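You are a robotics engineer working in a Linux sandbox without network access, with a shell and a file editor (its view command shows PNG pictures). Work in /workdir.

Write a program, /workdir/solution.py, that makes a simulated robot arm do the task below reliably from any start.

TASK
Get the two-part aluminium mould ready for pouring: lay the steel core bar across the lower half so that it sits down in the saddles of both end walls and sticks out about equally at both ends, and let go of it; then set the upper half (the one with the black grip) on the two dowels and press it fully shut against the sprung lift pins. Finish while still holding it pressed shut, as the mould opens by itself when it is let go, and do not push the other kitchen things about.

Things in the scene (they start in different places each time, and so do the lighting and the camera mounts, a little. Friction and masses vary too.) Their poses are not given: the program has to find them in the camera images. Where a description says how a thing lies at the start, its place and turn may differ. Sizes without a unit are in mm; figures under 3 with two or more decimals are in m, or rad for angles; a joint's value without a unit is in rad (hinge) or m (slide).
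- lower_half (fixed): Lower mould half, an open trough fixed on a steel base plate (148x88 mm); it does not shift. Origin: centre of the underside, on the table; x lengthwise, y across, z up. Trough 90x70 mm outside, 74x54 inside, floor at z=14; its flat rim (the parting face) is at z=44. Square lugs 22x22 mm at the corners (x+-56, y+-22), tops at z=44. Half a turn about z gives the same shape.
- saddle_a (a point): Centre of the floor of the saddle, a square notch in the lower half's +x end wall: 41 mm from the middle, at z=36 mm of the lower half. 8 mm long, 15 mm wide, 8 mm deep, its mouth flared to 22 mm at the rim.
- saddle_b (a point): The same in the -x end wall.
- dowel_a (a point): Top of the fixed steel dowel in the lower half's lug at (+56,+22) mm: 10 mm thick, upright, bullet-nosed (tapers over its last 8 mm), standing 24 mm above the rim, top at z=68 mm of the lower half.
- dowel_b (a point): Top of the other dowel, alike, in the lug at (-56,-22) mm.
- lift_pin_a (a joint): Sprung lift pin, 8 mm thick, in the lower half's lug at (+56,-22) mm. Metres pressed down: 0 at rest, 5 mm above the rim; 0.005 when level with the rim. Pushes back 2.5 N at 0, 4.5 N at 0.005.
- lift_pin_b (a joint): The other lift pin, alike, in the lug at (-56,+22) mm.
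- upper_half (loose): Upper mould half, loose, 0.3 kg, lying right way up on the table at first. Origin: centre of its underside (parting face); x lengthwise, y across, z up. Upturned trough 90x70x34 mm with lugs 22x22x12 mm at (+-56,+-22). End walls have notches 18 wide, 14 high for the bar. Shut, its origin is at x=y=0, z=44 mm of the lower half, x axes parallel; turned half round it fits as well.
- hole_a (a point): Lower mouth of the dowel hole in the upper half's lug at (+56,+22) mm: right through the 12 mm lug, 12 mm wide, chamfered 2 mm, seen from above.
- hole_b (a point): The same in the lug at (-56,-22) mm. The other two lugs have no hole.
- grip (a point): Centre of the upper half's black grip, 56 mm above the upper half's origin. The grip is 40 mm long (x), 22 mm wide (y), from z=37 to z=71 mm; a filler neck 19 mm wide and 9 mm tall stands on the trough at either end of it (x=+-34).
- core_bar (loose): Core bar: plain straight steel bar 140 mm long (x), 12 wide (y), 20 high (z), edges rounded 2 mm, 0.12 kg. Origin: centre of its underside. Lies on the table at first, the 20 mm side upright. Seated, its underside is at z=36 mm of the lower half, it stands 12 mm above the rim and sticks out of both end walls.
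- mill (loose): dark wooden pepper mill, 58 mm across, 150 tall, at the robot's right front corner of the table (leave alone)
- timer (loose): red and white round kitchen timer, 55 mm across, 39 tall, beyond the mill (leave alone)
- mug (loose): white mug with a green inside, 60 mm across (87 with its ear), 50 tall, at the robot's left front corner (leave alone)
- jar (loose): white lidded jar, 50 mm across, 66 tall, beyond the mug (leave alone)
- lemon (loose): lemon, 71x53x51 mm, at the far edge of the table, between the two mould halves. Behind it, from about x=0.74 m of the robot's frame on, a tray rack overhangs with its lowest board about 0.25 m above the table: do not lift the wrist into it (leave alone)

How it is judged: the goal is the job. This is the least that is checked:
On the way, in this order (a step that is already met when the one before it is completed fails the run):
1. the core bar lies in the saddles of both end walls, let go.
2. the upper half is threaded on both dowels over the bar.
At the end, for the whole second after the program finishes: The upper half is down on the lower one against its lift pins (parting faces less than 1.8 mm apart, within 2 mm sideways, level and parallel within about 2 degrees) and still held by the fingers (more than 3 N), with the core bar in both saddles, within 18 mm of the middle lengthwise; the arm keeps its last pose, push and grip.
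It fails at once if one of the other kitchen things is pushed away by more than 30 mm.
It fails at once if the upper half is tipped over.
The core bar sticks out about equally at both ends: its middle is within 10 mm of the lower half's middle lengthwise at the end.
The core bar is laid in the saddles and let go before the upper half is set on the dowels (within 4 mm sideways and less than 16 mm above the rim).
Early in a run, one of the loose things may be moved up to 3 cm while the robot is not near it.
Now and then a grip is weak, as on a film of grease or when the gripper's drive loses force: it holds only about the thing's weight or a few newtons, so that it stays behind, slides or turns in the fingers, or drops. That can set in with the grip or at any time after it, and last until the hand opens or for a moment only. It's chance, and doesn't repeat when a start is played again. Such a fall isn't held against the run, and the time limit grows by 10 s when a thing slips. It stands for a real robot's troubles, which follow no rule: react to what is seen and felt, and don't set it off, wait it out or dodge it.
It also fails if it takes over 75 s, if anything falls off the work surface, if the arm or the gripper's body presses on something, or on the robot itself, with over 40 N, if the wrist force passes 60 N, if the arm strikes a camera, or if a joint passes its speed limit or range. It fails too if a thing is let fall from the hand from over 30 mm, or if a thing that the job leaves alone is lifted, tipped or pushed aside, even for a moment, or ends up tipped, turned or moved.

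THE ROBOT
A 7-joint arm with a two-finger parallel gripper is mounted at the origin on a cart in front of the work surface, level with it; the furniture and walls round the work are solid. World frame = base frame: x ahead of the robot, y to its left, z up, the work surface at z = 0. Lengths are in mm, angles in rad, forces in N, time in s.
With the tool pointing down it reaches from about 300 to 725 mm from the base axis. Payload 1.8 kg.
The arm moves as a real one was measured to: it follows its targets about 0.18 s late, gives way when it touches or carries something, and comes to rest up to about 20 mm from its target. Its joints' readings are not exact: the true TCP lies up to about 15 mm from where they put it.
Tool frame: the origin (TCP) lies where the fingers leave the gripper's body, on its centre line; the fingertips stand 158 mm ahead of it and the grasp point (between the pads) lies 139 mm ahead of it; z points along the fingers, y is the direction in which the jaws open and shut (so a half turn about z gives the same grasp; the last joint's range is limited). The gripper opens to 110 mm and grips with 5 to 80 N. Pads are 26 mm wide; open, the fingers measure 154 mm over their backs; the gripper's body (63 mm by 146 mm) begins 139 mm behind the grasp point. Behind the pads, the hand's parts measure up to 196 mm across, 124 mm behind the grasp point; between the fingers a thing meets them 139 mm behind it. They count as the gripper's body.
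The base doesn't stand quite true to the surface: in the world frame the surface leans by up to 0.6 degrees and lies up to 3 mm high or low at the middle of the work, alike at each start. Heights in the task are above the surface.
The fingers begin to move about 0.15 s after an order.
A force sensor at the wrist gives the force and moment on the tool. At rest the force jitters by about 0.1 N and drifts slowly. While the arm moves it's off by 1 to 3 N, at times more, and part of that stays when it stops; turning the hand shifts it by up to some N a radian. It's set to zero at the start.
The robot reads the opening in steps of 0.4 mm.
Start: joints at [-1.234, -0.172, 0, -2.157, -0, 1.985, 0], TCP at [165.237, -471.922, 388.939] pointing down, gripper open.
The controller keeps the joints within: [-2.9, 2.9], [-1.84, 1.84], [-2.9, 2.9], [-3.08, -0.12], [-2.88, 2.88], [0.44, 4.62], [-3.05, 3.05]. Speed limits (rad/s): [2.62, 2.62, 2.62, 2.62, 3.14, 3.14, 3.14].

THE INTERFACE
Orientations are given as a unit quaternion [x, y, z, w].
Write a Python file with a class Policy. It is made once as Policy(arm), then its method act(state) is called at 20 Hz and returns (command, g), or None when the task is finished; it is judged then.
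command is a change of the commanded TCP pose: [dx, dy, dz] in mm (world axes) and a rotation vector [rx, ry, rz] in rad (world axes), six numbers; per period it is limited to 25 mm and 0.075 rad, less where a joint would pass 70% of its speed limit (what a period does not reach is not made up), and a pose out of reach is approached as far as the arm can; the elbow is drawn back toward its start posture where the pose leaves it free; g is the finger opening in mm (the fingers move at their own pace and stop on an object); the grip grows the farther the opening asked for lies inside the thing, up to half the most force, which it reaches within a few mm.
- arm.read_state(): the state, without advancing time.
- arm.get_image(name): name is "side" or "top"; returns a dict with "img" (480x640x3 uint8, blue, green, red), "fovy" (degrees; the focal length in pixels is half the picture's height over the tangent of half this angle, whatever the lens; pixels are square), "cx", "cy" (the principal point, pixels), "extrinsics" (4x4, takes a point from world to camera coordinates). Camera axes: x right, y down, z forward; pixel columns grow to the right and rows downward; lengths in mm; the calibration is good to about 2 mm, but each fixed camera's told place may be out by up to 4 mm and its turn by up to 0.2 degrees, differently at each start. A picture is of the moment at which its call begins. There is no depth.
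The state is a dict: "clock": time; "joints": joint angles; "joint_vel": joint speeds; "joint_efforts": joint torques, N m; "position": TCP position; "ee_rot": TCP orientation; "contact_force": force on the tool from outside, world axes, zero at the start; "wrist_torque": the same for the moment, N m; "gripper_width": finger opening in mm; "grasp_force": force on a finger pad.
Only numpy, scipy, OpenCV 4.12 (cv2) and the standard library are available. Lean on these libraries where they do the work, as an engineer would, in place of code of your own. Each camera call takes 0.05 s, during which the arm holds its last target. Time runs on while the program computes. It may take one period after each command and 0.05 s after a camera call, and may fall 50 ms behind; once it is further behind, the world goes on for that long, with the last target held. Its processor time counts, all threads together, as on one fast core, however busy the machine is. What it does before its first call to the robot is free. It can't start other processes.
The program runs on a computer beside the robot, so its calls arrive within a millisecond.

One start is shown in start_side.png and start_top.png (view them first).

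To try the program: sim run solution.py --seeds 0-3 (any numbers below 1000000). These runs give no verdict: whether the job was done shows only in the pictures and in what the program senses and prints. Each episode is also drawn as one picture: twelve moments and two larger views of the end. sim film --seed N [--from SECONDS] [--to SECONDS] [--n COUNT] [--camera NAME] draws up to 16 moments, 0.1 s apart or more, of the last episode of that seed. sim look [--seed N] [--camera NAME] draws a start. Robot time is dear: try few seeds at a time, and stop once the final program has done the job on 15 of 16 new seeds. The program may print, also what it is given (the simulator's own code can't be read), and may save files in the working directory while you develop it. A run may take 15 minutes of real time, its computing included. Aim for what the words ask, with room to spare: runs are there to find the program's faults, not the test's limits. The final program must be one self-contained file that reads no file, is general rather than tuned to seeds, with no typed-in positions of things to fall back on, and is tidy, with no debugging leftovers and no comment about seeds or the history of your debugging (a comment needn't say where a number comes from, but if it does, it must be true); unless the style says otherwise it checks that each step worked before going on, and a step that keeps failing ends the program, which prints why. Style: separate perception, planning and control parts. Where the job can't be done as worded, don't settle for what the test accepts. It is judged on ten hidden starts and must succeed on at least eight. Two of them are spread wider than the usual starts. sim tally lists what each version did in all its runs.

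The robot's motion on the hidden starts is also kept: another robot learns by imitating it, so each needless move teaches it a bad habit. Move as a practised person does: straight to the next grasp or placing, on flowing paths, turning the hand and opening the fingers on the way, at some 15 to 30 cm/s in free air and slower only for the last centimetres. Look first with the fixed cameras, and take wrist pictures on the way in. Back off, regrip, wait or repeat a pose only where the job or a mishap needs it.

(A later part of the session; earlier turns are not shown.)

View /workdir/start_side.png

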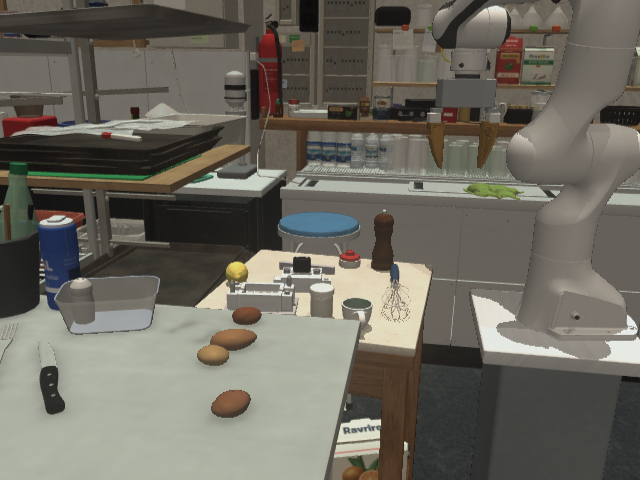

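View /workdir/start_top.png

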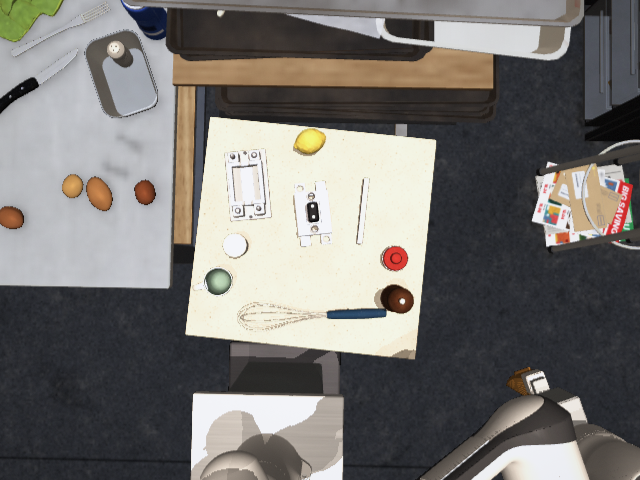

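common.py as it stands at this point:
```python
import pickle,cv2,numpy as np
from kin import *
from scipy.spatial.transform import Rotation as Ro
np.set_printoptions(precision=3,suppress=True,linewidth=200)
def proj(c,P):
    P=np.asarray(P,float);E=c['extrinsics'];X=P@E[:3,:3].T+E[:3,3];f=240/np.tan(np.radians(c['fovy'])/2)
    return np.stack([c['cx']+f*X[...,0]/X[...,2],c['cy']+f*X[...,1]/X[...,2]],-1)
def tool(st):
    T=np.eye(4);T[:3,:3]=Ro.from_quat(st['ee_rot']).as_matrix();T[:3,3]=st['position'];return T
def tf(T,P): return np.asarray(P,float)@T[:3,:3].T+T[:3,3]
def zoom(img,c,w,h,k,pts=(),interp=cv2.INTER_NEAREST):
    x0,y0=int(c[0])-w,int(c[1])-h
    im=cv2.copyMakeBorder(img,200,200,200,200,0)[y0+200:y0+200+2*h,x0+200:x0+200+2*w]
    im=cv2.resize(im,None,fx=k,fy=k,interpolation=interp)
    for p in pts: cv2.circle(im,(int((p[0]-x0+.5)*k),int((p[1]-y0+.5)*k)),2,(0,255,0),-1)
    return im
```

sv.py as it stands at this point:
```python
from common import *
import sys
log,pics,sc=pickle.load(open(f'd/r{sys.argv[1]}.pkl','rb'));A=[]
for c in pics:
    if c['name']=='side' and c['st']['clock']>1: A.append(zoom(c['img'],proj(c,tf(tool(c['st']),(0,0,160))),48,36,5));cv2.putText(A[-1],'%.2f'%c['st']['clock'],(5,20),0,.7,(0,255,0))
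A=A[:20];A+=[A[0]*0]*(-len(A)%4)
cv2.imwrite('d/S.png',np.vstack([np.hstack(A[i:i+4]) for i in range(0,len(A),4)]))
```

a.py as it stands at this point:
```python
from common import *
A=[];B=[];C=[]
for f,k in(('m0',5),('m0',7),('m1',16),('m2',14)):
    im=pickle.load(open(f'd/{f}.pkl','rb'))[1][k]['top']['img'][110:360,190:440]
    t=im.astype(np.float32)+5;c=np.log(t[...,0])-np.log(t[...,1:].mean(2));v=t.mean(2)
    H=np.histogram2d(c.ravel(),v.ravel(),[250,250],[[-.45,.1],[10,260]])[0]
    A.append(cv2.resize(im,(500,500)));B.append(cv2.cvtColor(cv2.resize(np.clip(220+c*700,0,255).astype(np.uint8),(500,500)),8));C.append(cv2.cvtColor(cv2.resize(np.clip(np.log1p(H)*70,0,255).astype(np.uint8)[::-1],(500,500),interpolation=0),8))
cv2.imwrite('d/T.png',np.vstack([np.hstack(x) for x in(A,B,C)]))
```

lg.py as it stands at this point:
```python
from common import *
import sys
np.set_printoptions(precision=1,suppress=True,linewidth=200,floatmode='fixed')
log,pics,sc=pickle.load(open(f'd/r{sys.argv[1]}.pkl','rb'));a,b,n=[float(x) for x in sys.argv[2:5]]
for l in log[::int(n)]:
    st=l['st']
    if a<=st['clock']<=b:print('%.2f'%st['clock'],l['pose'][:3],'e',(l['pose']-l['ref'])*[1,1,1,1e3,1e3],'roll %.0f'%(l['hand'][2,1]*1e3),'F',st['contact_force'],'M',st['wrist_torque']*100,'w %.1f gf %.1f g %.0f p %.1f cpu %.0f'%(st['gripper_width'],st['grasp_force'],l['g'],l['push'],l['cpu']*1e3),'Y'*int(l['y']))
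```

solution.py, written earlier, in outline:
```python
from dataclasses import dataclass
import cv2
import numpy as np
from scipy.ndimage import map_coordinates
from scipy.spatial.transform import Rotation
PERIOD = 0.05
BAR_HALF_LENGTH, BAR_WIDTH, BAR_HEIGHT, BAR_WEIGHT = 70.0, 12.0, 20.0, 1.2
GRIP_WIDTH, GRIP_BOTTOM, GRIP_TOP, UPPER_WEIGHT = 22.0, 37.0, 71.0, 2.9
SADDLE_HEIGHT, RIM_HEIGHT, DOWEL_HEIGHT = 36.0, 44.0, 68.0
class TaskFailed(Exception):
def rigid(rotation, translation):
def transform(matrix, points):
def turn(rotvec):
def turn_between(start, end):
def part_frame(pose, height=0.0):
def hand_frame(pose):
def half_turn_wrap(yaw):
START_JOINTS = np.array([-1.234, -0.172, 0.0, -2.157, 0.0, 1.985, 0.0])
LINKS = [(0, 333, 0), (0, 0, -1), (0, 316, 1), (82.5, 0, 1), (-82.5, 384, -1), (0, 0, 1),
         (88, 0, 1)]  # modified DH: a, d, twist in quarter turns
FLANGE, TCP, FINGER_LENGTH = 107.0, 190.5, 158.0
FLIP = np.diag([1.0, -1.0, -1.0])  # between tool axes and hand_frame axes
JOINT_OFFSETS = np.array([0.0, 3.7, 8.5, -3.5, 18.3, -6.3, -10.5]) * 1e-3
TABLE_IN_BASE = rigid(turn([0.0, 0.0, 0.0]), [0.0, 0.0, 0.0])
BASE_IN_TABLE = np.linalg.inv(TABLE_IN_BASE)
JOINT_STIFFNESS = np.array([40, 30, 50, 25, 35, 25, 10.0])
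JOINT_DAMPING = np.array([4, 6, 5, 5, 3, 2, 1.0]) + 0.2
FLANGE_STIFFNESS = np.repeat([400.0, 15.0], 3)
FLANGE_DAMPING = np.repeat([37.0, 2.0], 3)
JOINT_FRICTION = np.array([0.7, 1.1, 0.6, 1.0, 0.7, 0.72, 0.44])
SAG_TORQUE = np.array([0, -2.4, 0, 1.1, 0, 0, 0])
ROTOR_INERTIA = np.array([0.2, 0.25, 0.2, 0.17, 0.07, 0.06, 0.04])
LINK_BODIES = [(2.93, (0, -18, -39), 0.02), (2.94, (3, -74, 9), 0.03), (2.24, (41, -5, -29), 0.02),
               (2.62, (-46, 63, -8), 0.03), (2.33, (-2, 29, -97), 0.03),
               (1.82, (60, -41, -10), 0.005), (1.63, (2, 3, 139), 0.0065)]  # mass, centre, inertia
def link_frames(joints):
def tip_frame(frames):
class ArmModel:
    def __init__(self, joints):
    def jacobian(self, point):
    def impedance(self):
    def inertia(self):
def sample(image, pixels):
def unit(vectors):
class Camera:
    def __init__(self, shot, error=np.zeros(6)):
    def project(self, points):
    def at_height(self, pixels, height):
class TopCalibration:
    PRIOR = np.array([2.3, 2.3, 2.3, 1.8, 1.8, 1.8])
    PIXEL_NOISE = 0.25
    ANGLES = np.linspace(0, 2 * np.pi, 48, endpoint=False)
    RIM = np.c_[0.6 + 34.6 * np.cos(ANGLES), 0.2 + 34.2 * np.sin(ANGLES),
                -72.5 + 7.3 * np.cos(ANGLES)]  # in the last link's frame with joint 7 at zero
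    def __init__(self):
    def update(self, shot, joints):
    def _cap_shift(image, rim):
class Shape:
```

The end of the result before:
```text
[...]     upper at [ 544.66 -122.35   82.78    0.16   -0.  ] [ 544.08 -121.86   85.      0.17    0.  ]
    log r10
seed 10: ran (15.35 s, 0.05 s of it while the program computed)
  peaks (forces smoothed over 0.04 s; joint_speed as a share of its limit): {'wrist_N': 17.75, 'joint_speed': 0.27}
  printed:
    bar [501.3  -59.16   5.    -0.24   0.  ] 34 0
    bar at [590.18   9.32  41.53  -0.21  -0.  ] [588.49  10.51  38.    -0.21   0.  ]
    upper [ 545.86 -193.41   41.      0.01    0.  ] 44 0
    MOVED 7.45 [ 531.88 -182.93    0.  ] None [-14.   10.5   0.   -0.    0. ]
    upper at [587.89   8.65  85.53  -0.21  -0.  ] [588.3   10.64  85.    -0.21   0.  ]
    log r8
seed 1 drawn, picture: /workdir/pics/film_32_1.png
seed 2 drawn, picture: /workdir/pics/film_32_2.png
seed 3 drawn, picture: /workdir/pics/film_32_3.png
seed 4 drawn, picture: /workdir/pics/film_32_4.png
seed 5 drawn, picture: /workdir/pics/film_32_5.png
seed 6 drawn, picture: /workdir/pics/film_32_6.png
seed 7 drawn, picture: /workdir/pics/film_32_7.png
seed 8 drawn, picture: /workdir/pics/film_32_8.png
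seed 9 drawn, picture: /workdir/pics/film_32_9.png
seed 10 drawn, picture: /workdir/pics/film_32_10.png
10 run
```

```bash
cd /workdir; cat > sm.py <<'E'
from common import *
import sys,solution as S
for k in sys.argv[1:]:
    log,pics,sc=pickle.load(open(f'd/r{k}.pkl','rb'))
    print('== r'+k,sc['err'].round(1))
    ev=[];pg=None
    for i,l in enumerate(log):
        st=l['st'];s=(l['g'],round(st['grasp_force']/8),round(st['gripper_width']/3) if l['g']==0 else 0)
        if s!=pg and l['g']==0:ev.append('%.2f:w%.1f/f%.0f/z%.1f'%(st['clock'],st['gripper_width'],st['grasp_force'],l['pose'][2]))
        pg=s
    print(' '.join(ev));print('end F',log[-1]['st']['contact_force'],log[-1]['st']['wrist_torque'],log[-1]['pose'],'maxcpu',sorted(round(l['cpu']*1e3) for l in log)[-5:])
    tops=[p for p in pics if p['name']=='top'];s=S.Scene(tops[0]);cam=S.Camera(tops[0]);o=[]
    for p in tops[1:]:
        v=S.TopView(p,cam,s.table);a=v.find(S.BAR,s.bar);b=v.find(S.UPPER,s.upper)
        o.append('%.1f:'%p['st']['clock']+''.join('%s%.0f '%(n,np.linalg.norm((x.pose-y)[:2])) for n,x,y in(('b',a,s.bar),('u',b,s.upper)) if x.support>.7))
    print(' '.join(o))
E
python3 sm.py 0 1 2 3 4 5 6 7 8 9 10; python3 sv.py 7; cp d/S.png d/S7.png;  python3 sv.py 10
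```

View /workdir/d/S7.png

View /workdir/d/S.png

```text
== r0 [-1.  -1.   0.1  1.6  0.6  2.7]
3.27:w34.0/f0/z4.1 3.47:w24.9/f0/z4.0 3.52:w10.2/f22/z4.3 3.57:w9.8/f40/z4.6 9.17:w43.8/f0/z41.2 9.37:w34.8/f0/z41.0 9.42:w20.0/f41/z41.0
end F [-7.35  -0.866 17.843] [ 0.623  0.798 -0.023] [556.354  63.711  84.876  -0.108  -0.001] maxcpu [29, 33, 38, 43, 140]
0.9:b0 u0  1.2:b0 u0  1.6:b0 u0  1.9:b0 u0  2.3: 2.6: 7.2:u0  7.6:u0  7.9: 8.3: 9.8: 14.1:
== r1 [ 0.1  1.  -0.3  0.1  1.3  0.1]
3.35:w34.0/f0/z4.9 3.55:w24.9/f0/z4.5 3.60:w10.2/f21/z4.4 3.65:w9.8/f40/z4.4 9.45:w43.8/f0/z41.4 9.65:w34.8/f0/z41.0 9.70:w20.0/f41/z41.0
end F [-2.04  -0.052 13.77 ] [-0.217  0.334  0.08 ] [ 611.333 -196.515   83.063    0.046    0.002] maxcpu [28, 29, 30, 33, 118]
0.8:b0 u0  1.2:b0 u0  1.6:b0 u0  1.9:b0 u0  2.2:u0  2.6:u0  7.7:u0  8.0: 8.3: 8.7: 10.1: 14.3:
== r2 [ 2.2 -2.9  2.4 -0.4 -0.9  1.3]
3.52:w34.0/f0/z5.4 3.73:w24.9/f0/z4.5 3.77:w10.2/f22/z4.4 3.83:w9.8/f40/z4.3 9.62:w43.8/f0/z41.3 9.82:w34.8/f0/z41.1 9.88:w20.0/f41/z41.0
end F [ 0.395  4.505 14.044] [-0.395  0.203  0.129] [ 589.702 -196.036   83.179    0.264   -0.002] maxcpu [28, 29, 32, 33, 135]
0.9:b0 u0  1.3:b0 u0  1.6:b0 u0  2.0:b0 u0  2.3:u0  2.6:u0  7.6:u0  7.9: 8.3: 8.6: 9.0: 10.3: 14.8:
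== r3 [ 2.9 -2.3  4.5 -0.9  1.1  3.9]
3.58:w34.0/f0/z5.0 3.77:w24.9/f0/z4.1 3.83:w10.2/f23/z3.9 3.88:w9.8/f40/z3.9 9.57:w43.8/f0/z41.3 9.78:w34.8/f0/z41.1 9.82:w20.0/f41/z41.1
end F [ 0.788  0.065 18.795] [0.688 0.491 0.1  ] [613.879  71.001  85.675  -0.249  -0.002] maxcpu [29, 31, 34, 36, 132]
0.9:b0 u0  1.3:b0 u0  1.6:b0 u0  2.0:b0 u0  2.3:b0 u0  2.6:u0  3.0:u0  7.5:u0  7.8:u0  8.2:u0  8.5: 8.9: 10.2: 14.8:
== r4 [ 0.2 -0.2 -2.7  2.  -0.5  0.4]
3.30:w34.0/f0/z5.0 3.50:w24.9/f0/z4.2 3.55:w10.2/f22/z4.1 3.60:w9.8/f40/z4.0 9.10:w43.8/f0/z41.4 9.30:w34.8/f0/z41.1 9.35:w20.0/f41/z41.1
end F [-1.572  1.626 16.815] [ 0.556  0.534 -0.061] [560.946  58.349  84.469  -0.239  -0.001] maxcpu [31, 33, 35, 40, 121]
0.8:b0 u0  1.2:b0 u29  1.6:b0 u29  1.9:b0 u29  2.2:u29  2.6: 7.2:u29  7.6:u29  8.0: 8.3: 9.8: 14.1:
== r5 [ 0.7  0.2 -0.9  0.6  0.8  0. ]
3.11:w34.0/f0/z5.2 3.31:w24.9/f0/z4.3 3.36:w10.2/f22/z4.1 3.41:w9.8/f40/z4.1 8.96:w43.8/f0/z41.3 9.16:w34.8/f0/z41.1 9.21:w20.0/f41/z41.1
end F [-3.818 -1.02  15.183] [ 0.05   0.267 -0.048] [480.145 -21.982  84.805  -0.073   0.001] maxcpu [25, 25, 30, 37, 119]
0.9:b0 u0  1.2:b0 u0  1.6:b0 u0  1.9:b1  2.3: 7.2:u0  7.5:u0  7.9: 8.2: 9.6: 14.6:
== r6 [ 0.5 -1.2  4.2 -0.2  1.1  2.6]
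3.50:w34.0/f0/z5.0 3.70:w24.9/f0/z4.1 3.75:w10.2/f23/z4.0 3.80:w9.8/f40/z3.9 9.45:w43.8/f0/z41.3 9.65:w34.8/f0/z41.0 9.70:w20.0/f41/z40.9
end F [-1.888 -2.407 14.604] [-0.353  0.307  0.15 ] [ 588.336 -218.097   82.842   -0.135    0.001] maxcpu [28, 29, 34, 34, 128]
0.9:b0 u0  1.2:b0 u0  1.6:b0 u0  1.9:b0 u0  2.2:b22 u0  2.6:u0  2.9:u0  7.5:u0  7.8:u1  8.2: 8.5: 8.8: 10.1: 14.7:
== r7 [ 1.5  0.2  0.9  1.  -0.1  0.2]
3.26:w34.0/f0/z5.5 3.46:w24.9/f0/z4.8 3.51:w10.2/f20/z4.7 3.56:w9.8/f40/z4.6 8.76:w43.8/f0/z41.3 8.96:w34.8/f0/z41.0 9.01:w20.0/f41/z41.0 9.21:w21.2/f16/z40.9 9.26:w21.5/f8/z40.8 9.91:w6.4/f0/z80.4 9.96:w2.3/f0/z89.0 10.01:w0.8/f0/z96.9
end F [-1.777  1.032  0.103] [0.086 0.007 0.027] [509.516 -86.793  63.943  -0.164   0.032] maxcpu [25, 27, 30, 42, 120]
0.9:b0 u0  1.2:b0 u0  1.6:b0 u0  1.9:b29 u0  2.3:u0  2.6:u25  7.3:u25  7.6: 8.0: 9.4: 13.4:u24 
== r8 [ 0.7 -0.2  2.   0.7 -0.3  1.6]
3.45:w34.0/f0/z5.6 3.65:w24.9/f0/z4.6 3.70:w10.2/f21/z4.5 3.75:w9.8/f40/z4.4 9.15:w43.8/f0/z41.4 9.35:w34.8/f0/z41.0 9.40:w20.0/f41/z41.1
end F [-1.182 -0.942 17.576] [0.641 0.533 0.002] [587.892   8.648  85.53   -0.207  -0.   ] maxcpu [26, 26, 26, 28, 108]
0.9:b0 u0  1.2:b0 u0  1.6:b0 u0  1.9:b0 u0  2.2: 2.6:u0  7.5:u17  7.8: 8.2: 8.5: 9.8: 14.0:
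== r9 [ 2.2  1.7 -1.6  0.8 -0.8  0.5]
3.81:w34.0/f0/z5.4 4.01:w24.9/f0/z4.6 4.06:w10.2/f22/z4.4 4.11:w9.8/f40/z4.3 9.61:w43.8/f0/z41.3 9.81:w34.8/f0/z41.0 9.86:w20.0/f41/z41.0
end F [ 3.193  1.607 18.538] [ 0.72   0.531 -0.029] [595.261  90.61   85.105  -0.078  -0.002] maxcpu [29, 30, 30, 31, 123]
0.9:b18 u0  1.2:b18 u0  1.6:b17 u0  1.9:b18 u0  2.3:b18 u0  2.6: 2.9:u0  3.2:u0  7.8:u0  8.1:u0  8.5: 8.8: 10.3: 14.7:
== r10 [-2.7 -1.4  0.3  1.6  0.4  2.5]
3.46:w34.0/f0/z4.9 3.66:w24.9/f0/z4.4 3.71:w10.2/f21/z4.4 3.76:w9.8/f40/z4.3 9.11:w43.8/f0/z41.4 9.31:w34.8/f0/z41.0 9.36:w20.0/f41/z41.0
end F [-1.473  1.805 14.306] [-0.18   0.108  0.021] [ 544.657 -122.351   82.784    0.165   -0.   ] maxcpu [26, 28, 28, 32, 114]
0.9:b24 u0  1.2:b24 u0  1.6:b24 u0  1.9:b24 u0  2.3:b15 u0  2.6:u0  7.5: 7.9: 8.2: 9.8: 14.0:
```

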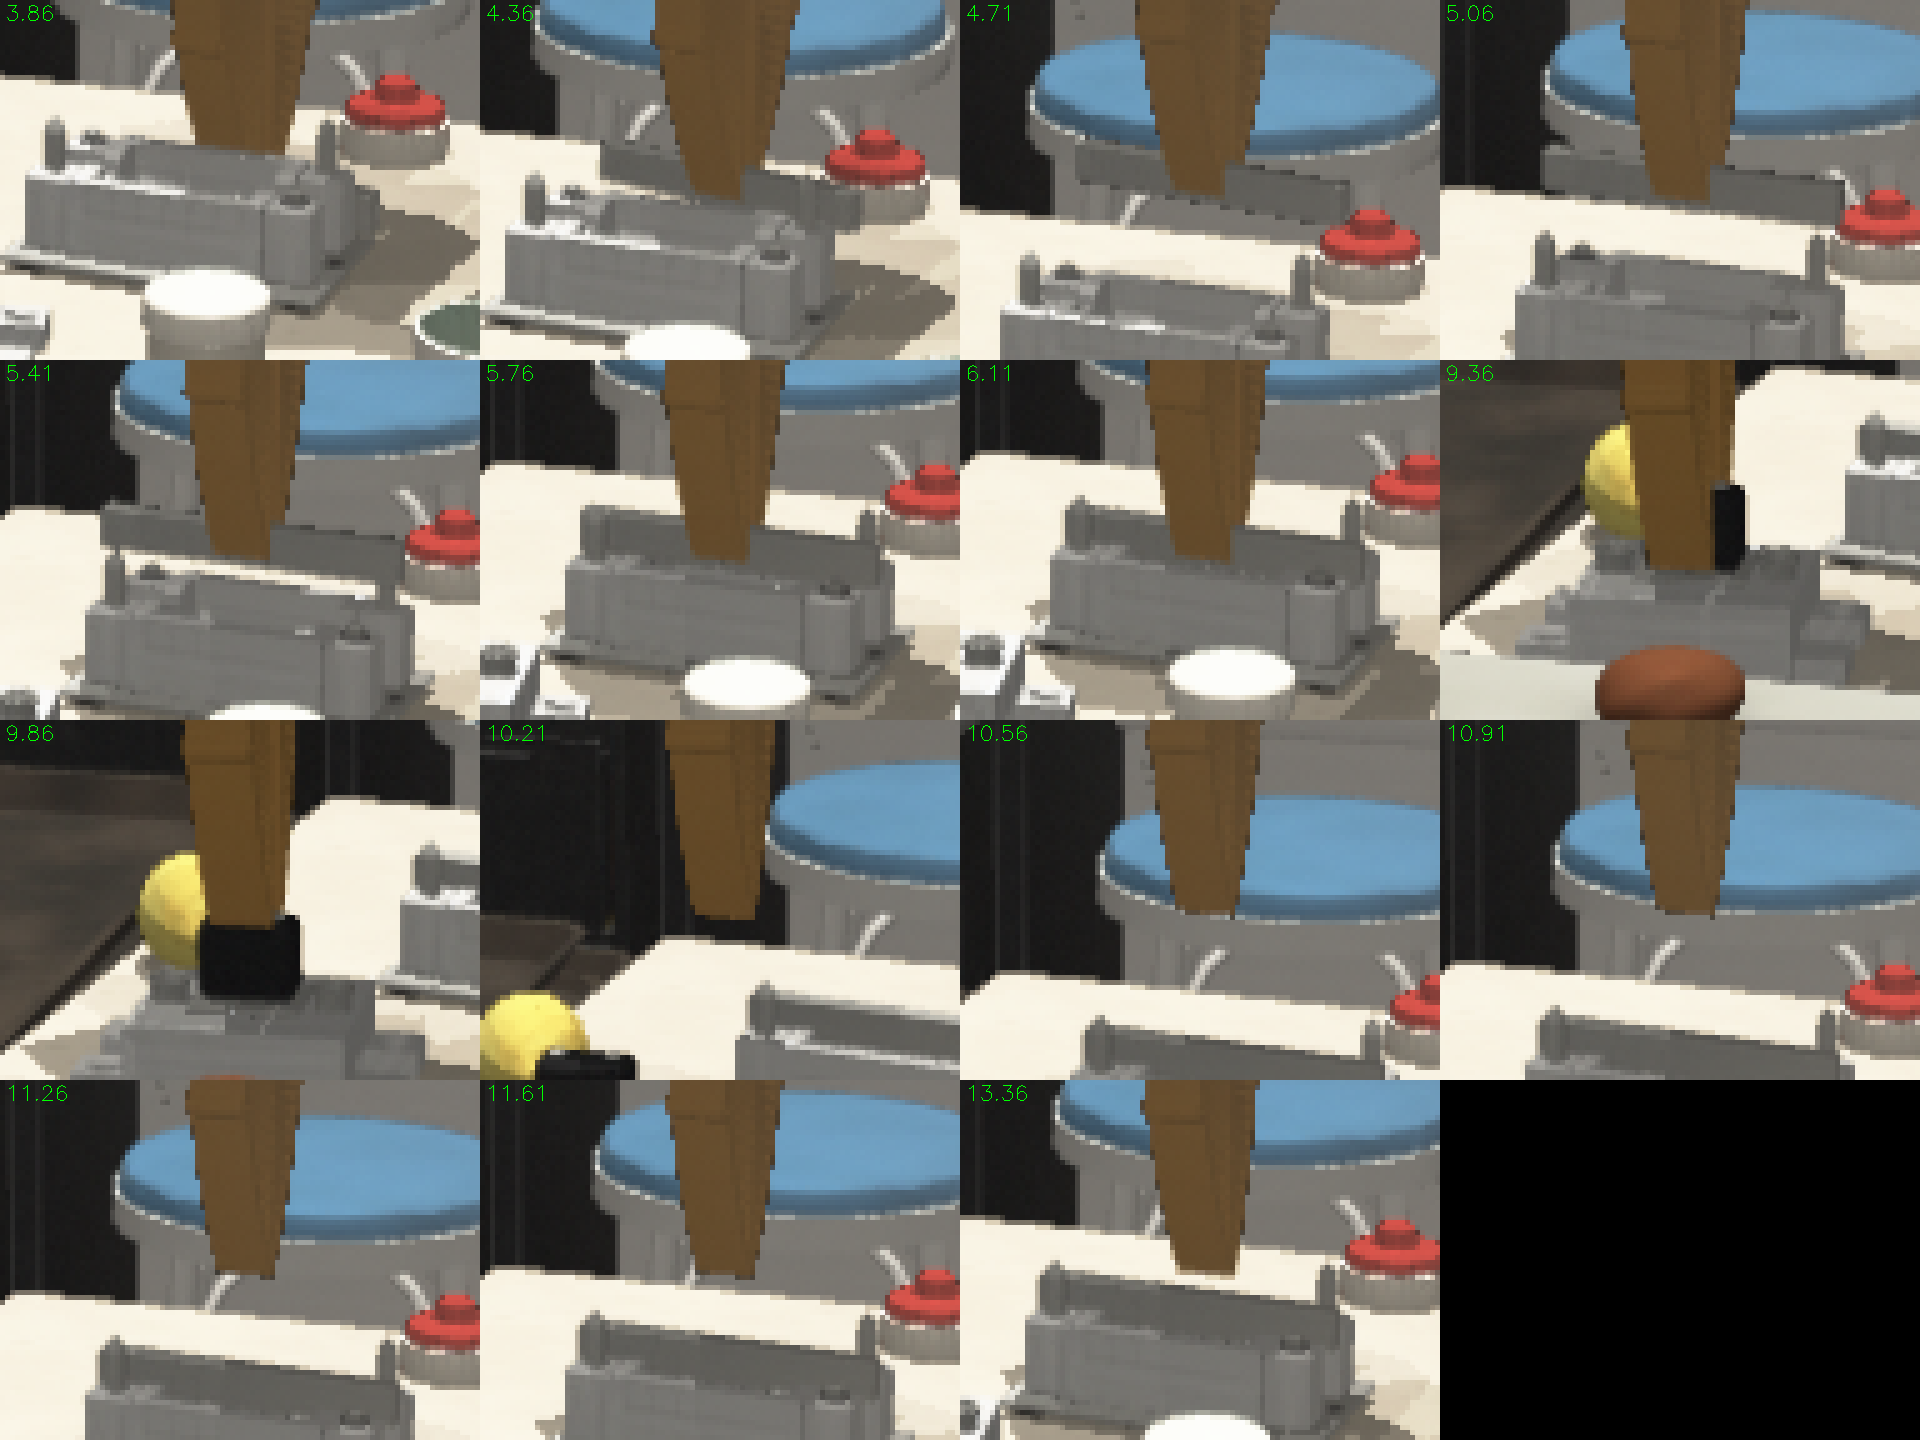

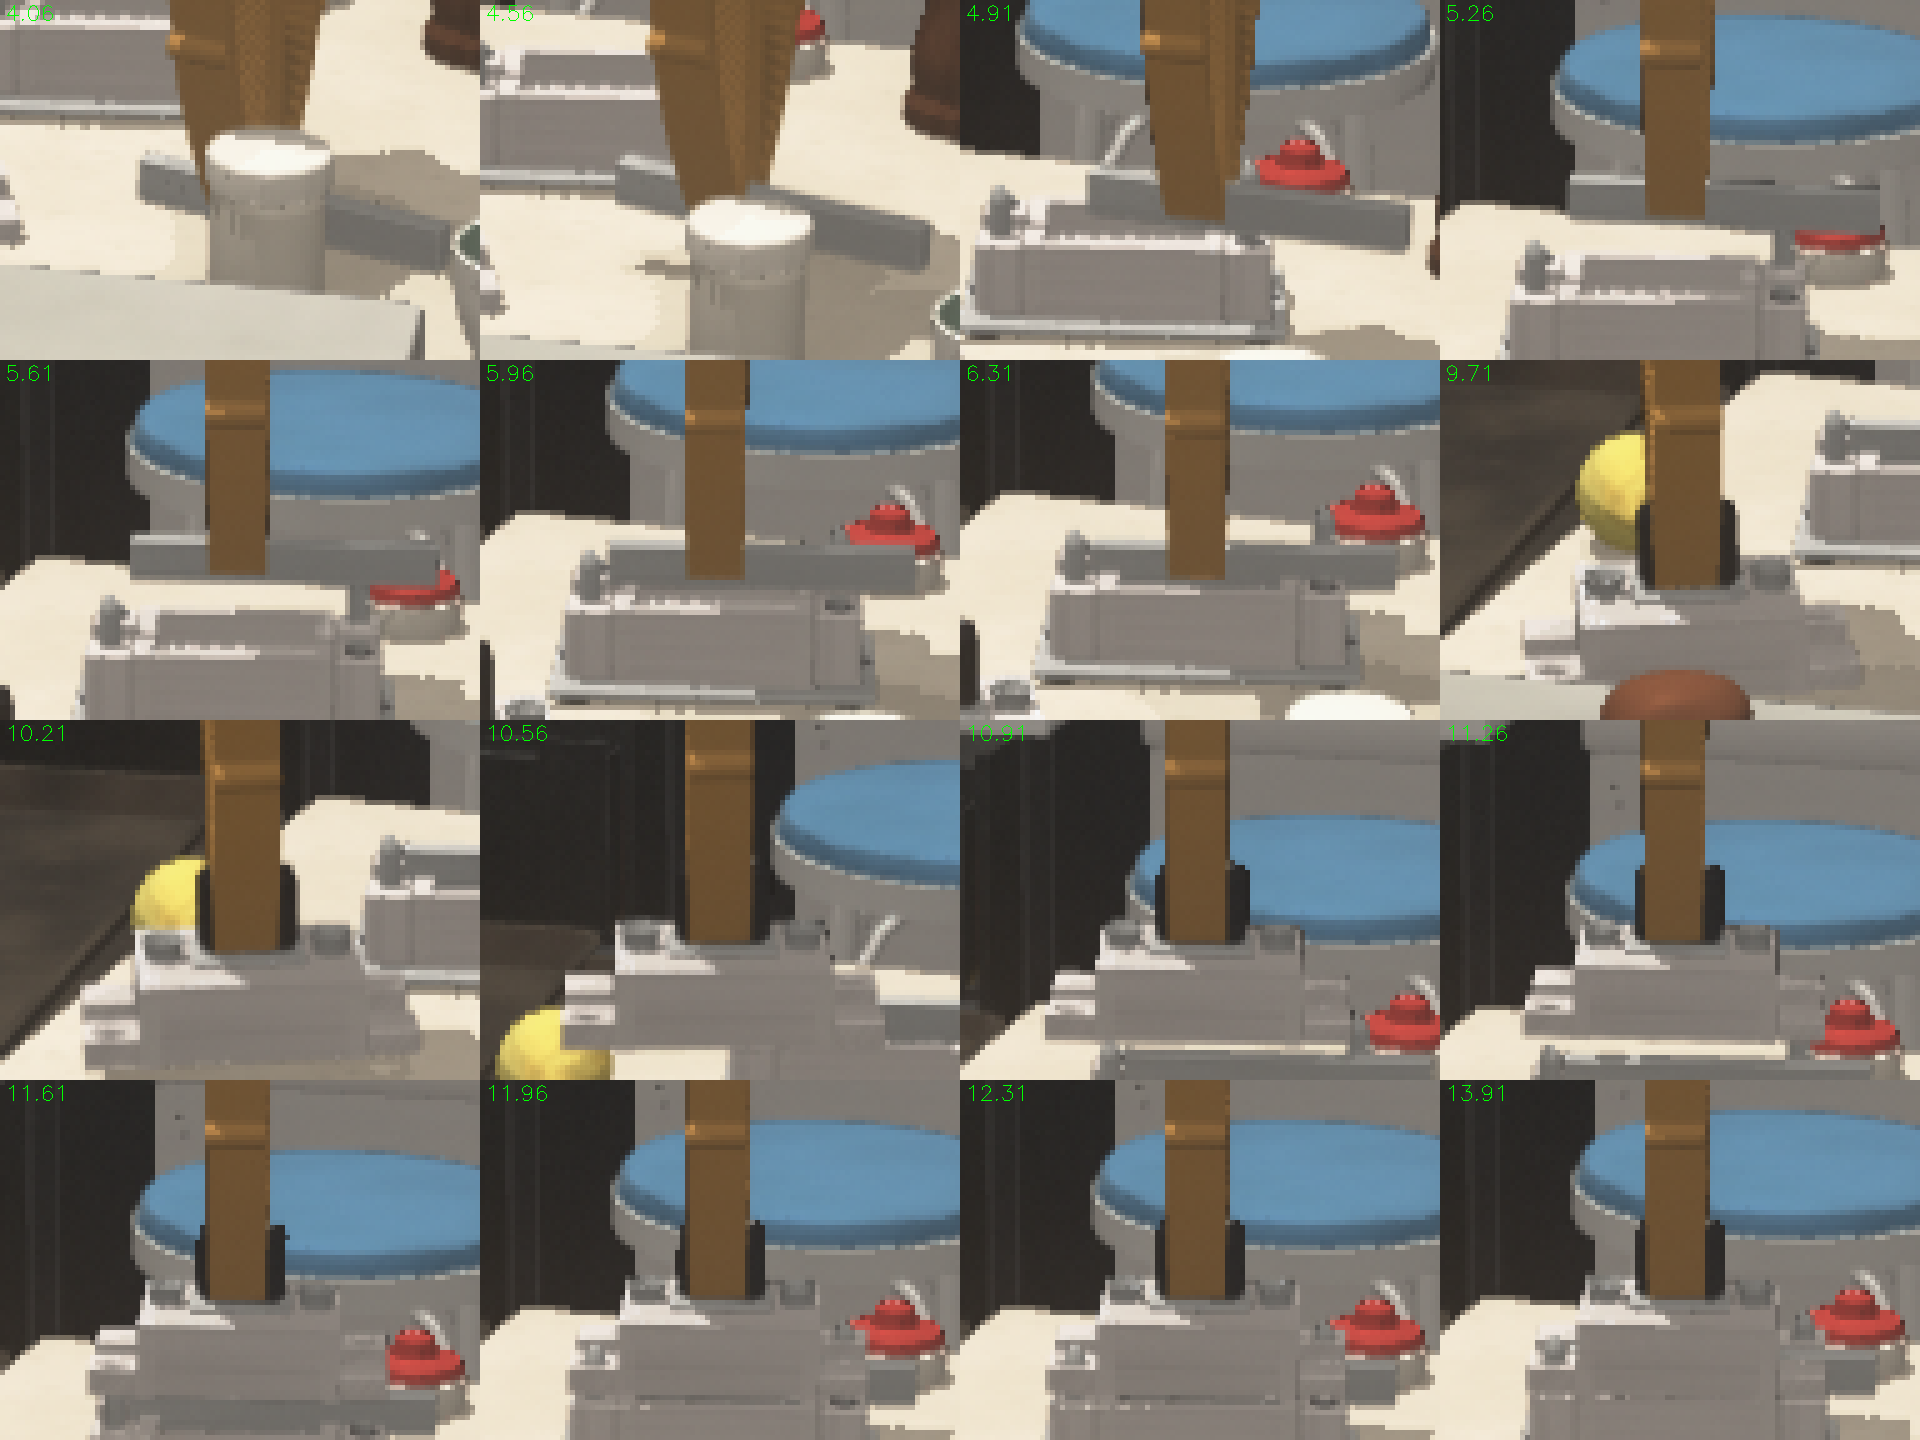

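```bash
cd /workdir; cat > a.py <<'E'
from common import *
import solution as S
A=[];X=[];Y=[]
for k in range(11):
    log,pics,sc=pickle.load(open(f'd/r{k}.pkl','rb'));tops=[p for p in pics if p['name']=='top']
    for p in (tops[-3],tops[-2]):
        c=S.Camera(p,sc['err']).project(np.r_[sc['lower'][:2],44]);A.append(zoom(p['img'],c,32,44,5))
    if k!=7:
        X.append(np.r_[(sc['lower']-sc['upper'])[:2],1,0]);Y.append(log[-1]['pose'][2]-85)
        i=[l['g'] for l in log].index(28);j=[l['push'] for l in log].index(-1.2);X.append(np.r_[(log[i]['pose']-log[j]['pose'])[:2],0,1]);Y.append(log[i]['pose'][2]-log[j]['pose'][2]-36)
x=np.linalg.lstsq(np.array(X),Y,rcond=None)[0];print(x*[1e3,1e3,1,1],np.array(X)@x-Y)
A+=[A[0]*0]*(-len(A)%6)
cv2.imwrite('d/T.png',np.vstack([np.hstack(A[i:i+6]) for i in range(0,len(A),6)]))
E
python3 a.py; python3 lg.py 7 8.9 10.1 1;python3 lg.py 8 11.4 13 2
```

View /workdir/d/T.png

```text
[11.384  3.314 -0.689 -0.119] [-0.032  0.308  0.044 -0.055 -0.054 -0.103 -0.011 -0.017 -0.085 -0.012 -0.146 -0.039  0.142 -0.159  0.066  0.05   0.022  0.003  0.054  0.024]
8.91 [623.7  46.4  41.0] e [ 0.3 -1.6  0.0  0.4  0.4] roll -8 F [-2.1  0.9 -0.2] M [11.1  9.1  3.6] w 43.8 gf 0.0 g 0 p 0.0 cpu 1 
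8.96 [623.7  46.5  41.0] e [ 0.3 -1.4 -0.0  0.9  0.4] roll -9 F [-2.0  1.2 -0.1] M [11.8 12.5  3.4] w 34.8 gf 0.0 g 0 p 0.0 cpu 2 
9.01 [623.7  46.7  41.0] e [ 0.3 -1.2 -0.0  1.3  0.3] roll -9 F [-2.1  1.2  1.3] M [16.9 26.0  5.3] w 20.0 gf 41.1 g 0 p 0.0 cpu 2 
9.06 [623.7  46.7  40.9] e [ 0.3 -1.2 -0.1  1.7  0.2] roll -10 F [-3.1  1.0  3.2] M [21.9 45.7  3.9] w 20.0 gf 40.0 g 0 p 0.0 cpu 1 
9.11 [623.7  46.7  40.9] e [ 0.3 -1.2 -0.1  1.5  0.3] roll -10 F [-3.2  1.0  3.8] M [21.0 48.0  7.5] w 20.0 gf 40.0 g 0 p 0.0 cpu 2 
9.16 [623.7  46.7  40.9] e [ 0.3 -1.3 -0.1  0.8  0.3] roll -10 F [-3.1  0.9  4.1] M [21.7 52.3 10.0] w 20.0 gf 40.0 g 0 p 0.0 cpu 1 
9.21 [623.8  46.6  40.9] e [ 0.4 -1.4 -0.1  0.2  0.0] roll -10 F [-2.3  1.4  0.7] M [32.9 20.2  4.0] w 21.2 gf 16.4 g 0 p 0.0 cpu 1 
9.26 [623.8  46.6  40.8] e [ 0.4 -1.3 -0.2 -0.4  0.0] roll -10 F [-2.4  0.9  0.5] M [16.0 20.4  3.6] w 21.5 gf 7.8 g 0 p 0.0 cpu 1 
9.31 [623.9  46.6  40.7] e [ 0.4 -1.3 -0.3 -0.7 -0.0] roll -10 F [-2.5  0.7  0.5] M [ 6.7 18.7  4.3] w 21.5 gf 7.1 g 0 p 0.0 cpu 1 
9.46 [623.9  46.6  40.6] e [ 0.5 -1.3 -0.4 -3.0 -0.1] roll -10 F [-2.5  0.5  0.4] M [ 3.6 14.3  5.4] w 21.5 gf 7.0 g 0 p -2.9 cpu 18 
9.51 [623.9  46.6  40.6] e [ 0.5 -1.3 -0.4 -3.8 -0.1] roll -10 F [-2.4  0.6  0.6] M [ 1.9 17.7  5.4] w 21.5 gf 7.0 g 0 p -2.9 cpu 2 
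9.56 [623.9  46.7  40.7] e [ 0.5 -1.2 -0.6 -4.3 -0.3] roll -10 F [-1.9  0.7 -0.6] M [-1.9  3.2  5.4] w 21.5 gf 7.0 g 0 p -2.9 cpu 0 
9.61 [624.2  47.3  41.8] e [ 0.8 -0.7 -0.6 -6.0 -1.6] roll -8 F [-2.7  1.2 -1.6] M [-1.5 14.1  3.7] w 21.5 gf 7.0 g 0 p -2.9 cpu 1 
9.66 [624.7  48.2  44.7] e [ 1.3  0.2  0.0 -8.8 -3.6] roll -5 F [-2.4  1.0 -1.9] M [-1.8 12.2  2.7] w 21.5 gf 7.0 g 0 p -2.9 cpu 1 
9.71 [624.9  49.3  49.5] e [ 1.5  1.3  1.2 -9.2 -4.3] roll -0 F [-2.1  1.2 -2.0] M [-1.1  7.2  4.7] w 21.5 gf 7.0 g 0 p -2.9 cpu 1 
9.76 [624.5  49.9  55.9] e [ 1.4  2.3  2.6 -5.6 -3.9] roll 4 F [-0.9  1.5 -2.0] M [13.0 -0.7  2.2] w 21.2 gf 7.0 g 0 p -2.9 cpu 2 
9.81 [623.3  49.3  63.4] e [ 1.2  3.0  3.8 -1.7 -3.7] roll 7 F [-1.6  2.1 -1.7] M [45.9  2.9  3.9] w 20.8 gf 6.9 g 0 p -2.9 cpu 1 
9.91 [618.4  41.9  80.4] e [ 1.5  2.4  4.9 -1.1 -5.3] roll 6 F [-0.1  2.5 -0.2] M [31.2 -7.1  2.8] w 6.4 gf 0.0 g 0 p -2.9 cpu 5 
9.96 [613.6  34.5  89.0] e [ 1.1  0.9  4.8 -2.7 -5.5] roll 3 F [-1.3  1.1  0.9] M [21.0  3.1  4.5] w 2.3 gf 0.0 g 0 p -2.9 cpu 1 
10.01 [607.8  25.9  96.9] e [ 1.1 -0.3  4.4 -1.6 -5.8] roll 1 F [-0.9  2.8  1.2] M [10.6  2.3  4.1] w 0.8 gf 0.0 g 0 p -2.9 cpu 1 
10.06 [600.9  17.3 103.8] e [ 0.9 -0.1  3.7 -0.7 -5.5] roll 3 F [-1.6  1.7  0.1] M [14.9  2.7  2.6] w 0.4 gf 0.0 g 0 p -2.9 cpu 1 
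11.40 [588.1  10.4 111.4] e [-0.2 -0.3  0.1  3.3  1.4] roll -0 F [ 0.4 -1.3 -3.0] M [14.1  1.4  5.5] w 20.0 gf 40.0 g 0 p -2.9 cpu 3 
11.50 [588.7  10.4 108.3] e [ 0.4 -0.3  0.6  3.5  0.2] roll -0 F [ 0.6 -1.7 -2.6] M [11.3  1.1  5.1] w 20.0 gf 40.0 g 0 p -2.9 cpu 2 
11.60 [588.1  10.0 104.1] e [-0.2 -0.6  0.4  2.9  1.3] roll -1 F [ 0.5 -2.1 -2.7] M [-4.7 10.8  2.6] w 20.0 gf 40.0 g 0 p -2.9 cpu 2 
11.75 [588.0   9.6  97.5] e [-0.3 -1.0 -0.2  2.1  1.0] roll -1 F [-0.1 -1.9 -3.2] M [-9.3 12.9  2.0] w 20.0 gf 40.0 g 0 p -2.9 cpu 2 Y
11.85 [587.9   9.7  93.5] e [-0.4 -1.0 -0.2  2.0  1.8] roll -1 F [ 0.0 -2.2 -3.0] M [-4.6 10.0  4.4] w 20.0 gf 40.0 g 0 p -2.9 cpu 2 Y
11.95 [588.2   9.6  90.3] e [-0.1 -1.0  0.6  1.7  1.2] roll -2 F [-0.8 -1.9  1.3] M [ 0.7 51.4  3.8] w 20.0 gf 40.0 g 0 p -2.9 cpu 1 Y
12.10 [588.4   9.5  90.1] e [ 0.1 -1.1  4.6  1.8  0.5] roll -2 F [-1.1 -1.8  2.3] M [-1.7 67.7  1.6] w 20.0 gf 40.0 g 0 p -2.9 cpu 1 Y
12.20 [588.5   9.4  90.0] e [ 0.2 -1.2  5.0  1.8  0.1] roll -3 F [-1.0 -1.9  2.6] M [ 3.8 65.4  0.3] w 20.0 gf 40.0 g 0 p -2.9 cpu 1 Y
12.30 [588.6   9.3  89.8] e [ 0.3 -1.3  4.8  1.8 -0.7] roll -3 F [-1.0 -1.8  2.5] M [10.8 60.2  2.2] w 20.0 gf 40.0 g 0 p -2.9 cpu 2 Y
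12.45 [588.6   9.3  89.8] e [ 0.3 -1.3  4.8  2.0 -0.9] roll -4 F [-1.0 -1.8  2.8] M [12.7 61.6  0.7] w 20.0 gf 40.0 g 0 p -2.0 cpu 1 Y
12.55 [588.6   9.3  89.7] e [ 0.3 -1.3  4.7  2.1 -1.0] roll -4 F [-1.1 -1.6  2.8] M [15.4 63.2  0.0] w 20.0 gf 40.0 g 0 p -0.2 cpu 2 Y
12.65 [588.5   9.3  89.6] e [ 0.2 -1.3  4.6  2.3 -1.1] roll -5 F [-0.4 -1.4  2.9] M [23.7 44.1 -1.2] w 20.0 gf 40.0 g 0 p 1.6 cpu 2 Y
12.75 [588.4   9.3  88.8] e [ 0.1 -1.3  3.8  2.5 -1.7] roll -5 F [ 0.0 -1.4  3.9] M [24.0 25.2  0.2] w 20.0 gf 40.0 g 0 p 3.4 cpu 1 Y
12.85 [588.3   9.3  87.6] e [ 0.0 -1.3  2.6  2.6 -1.7] roll -5 F [ 0.3 -1.5  4.5] M [27.5 17.1  0.6] w 20.0 gf 40.0 g 0 p 5.2 cpu 1 Y
12.95 [588.3   9.3  86.5] e [ 0.0 -1.3  1.5  2.8 -1.1] roll -6 F [ 0.6 -1.1  5.5] M [30.0 13.2 -0.4] w 20.0 gf 40.0 g 0 p 7.0 cpu 1 Y
```

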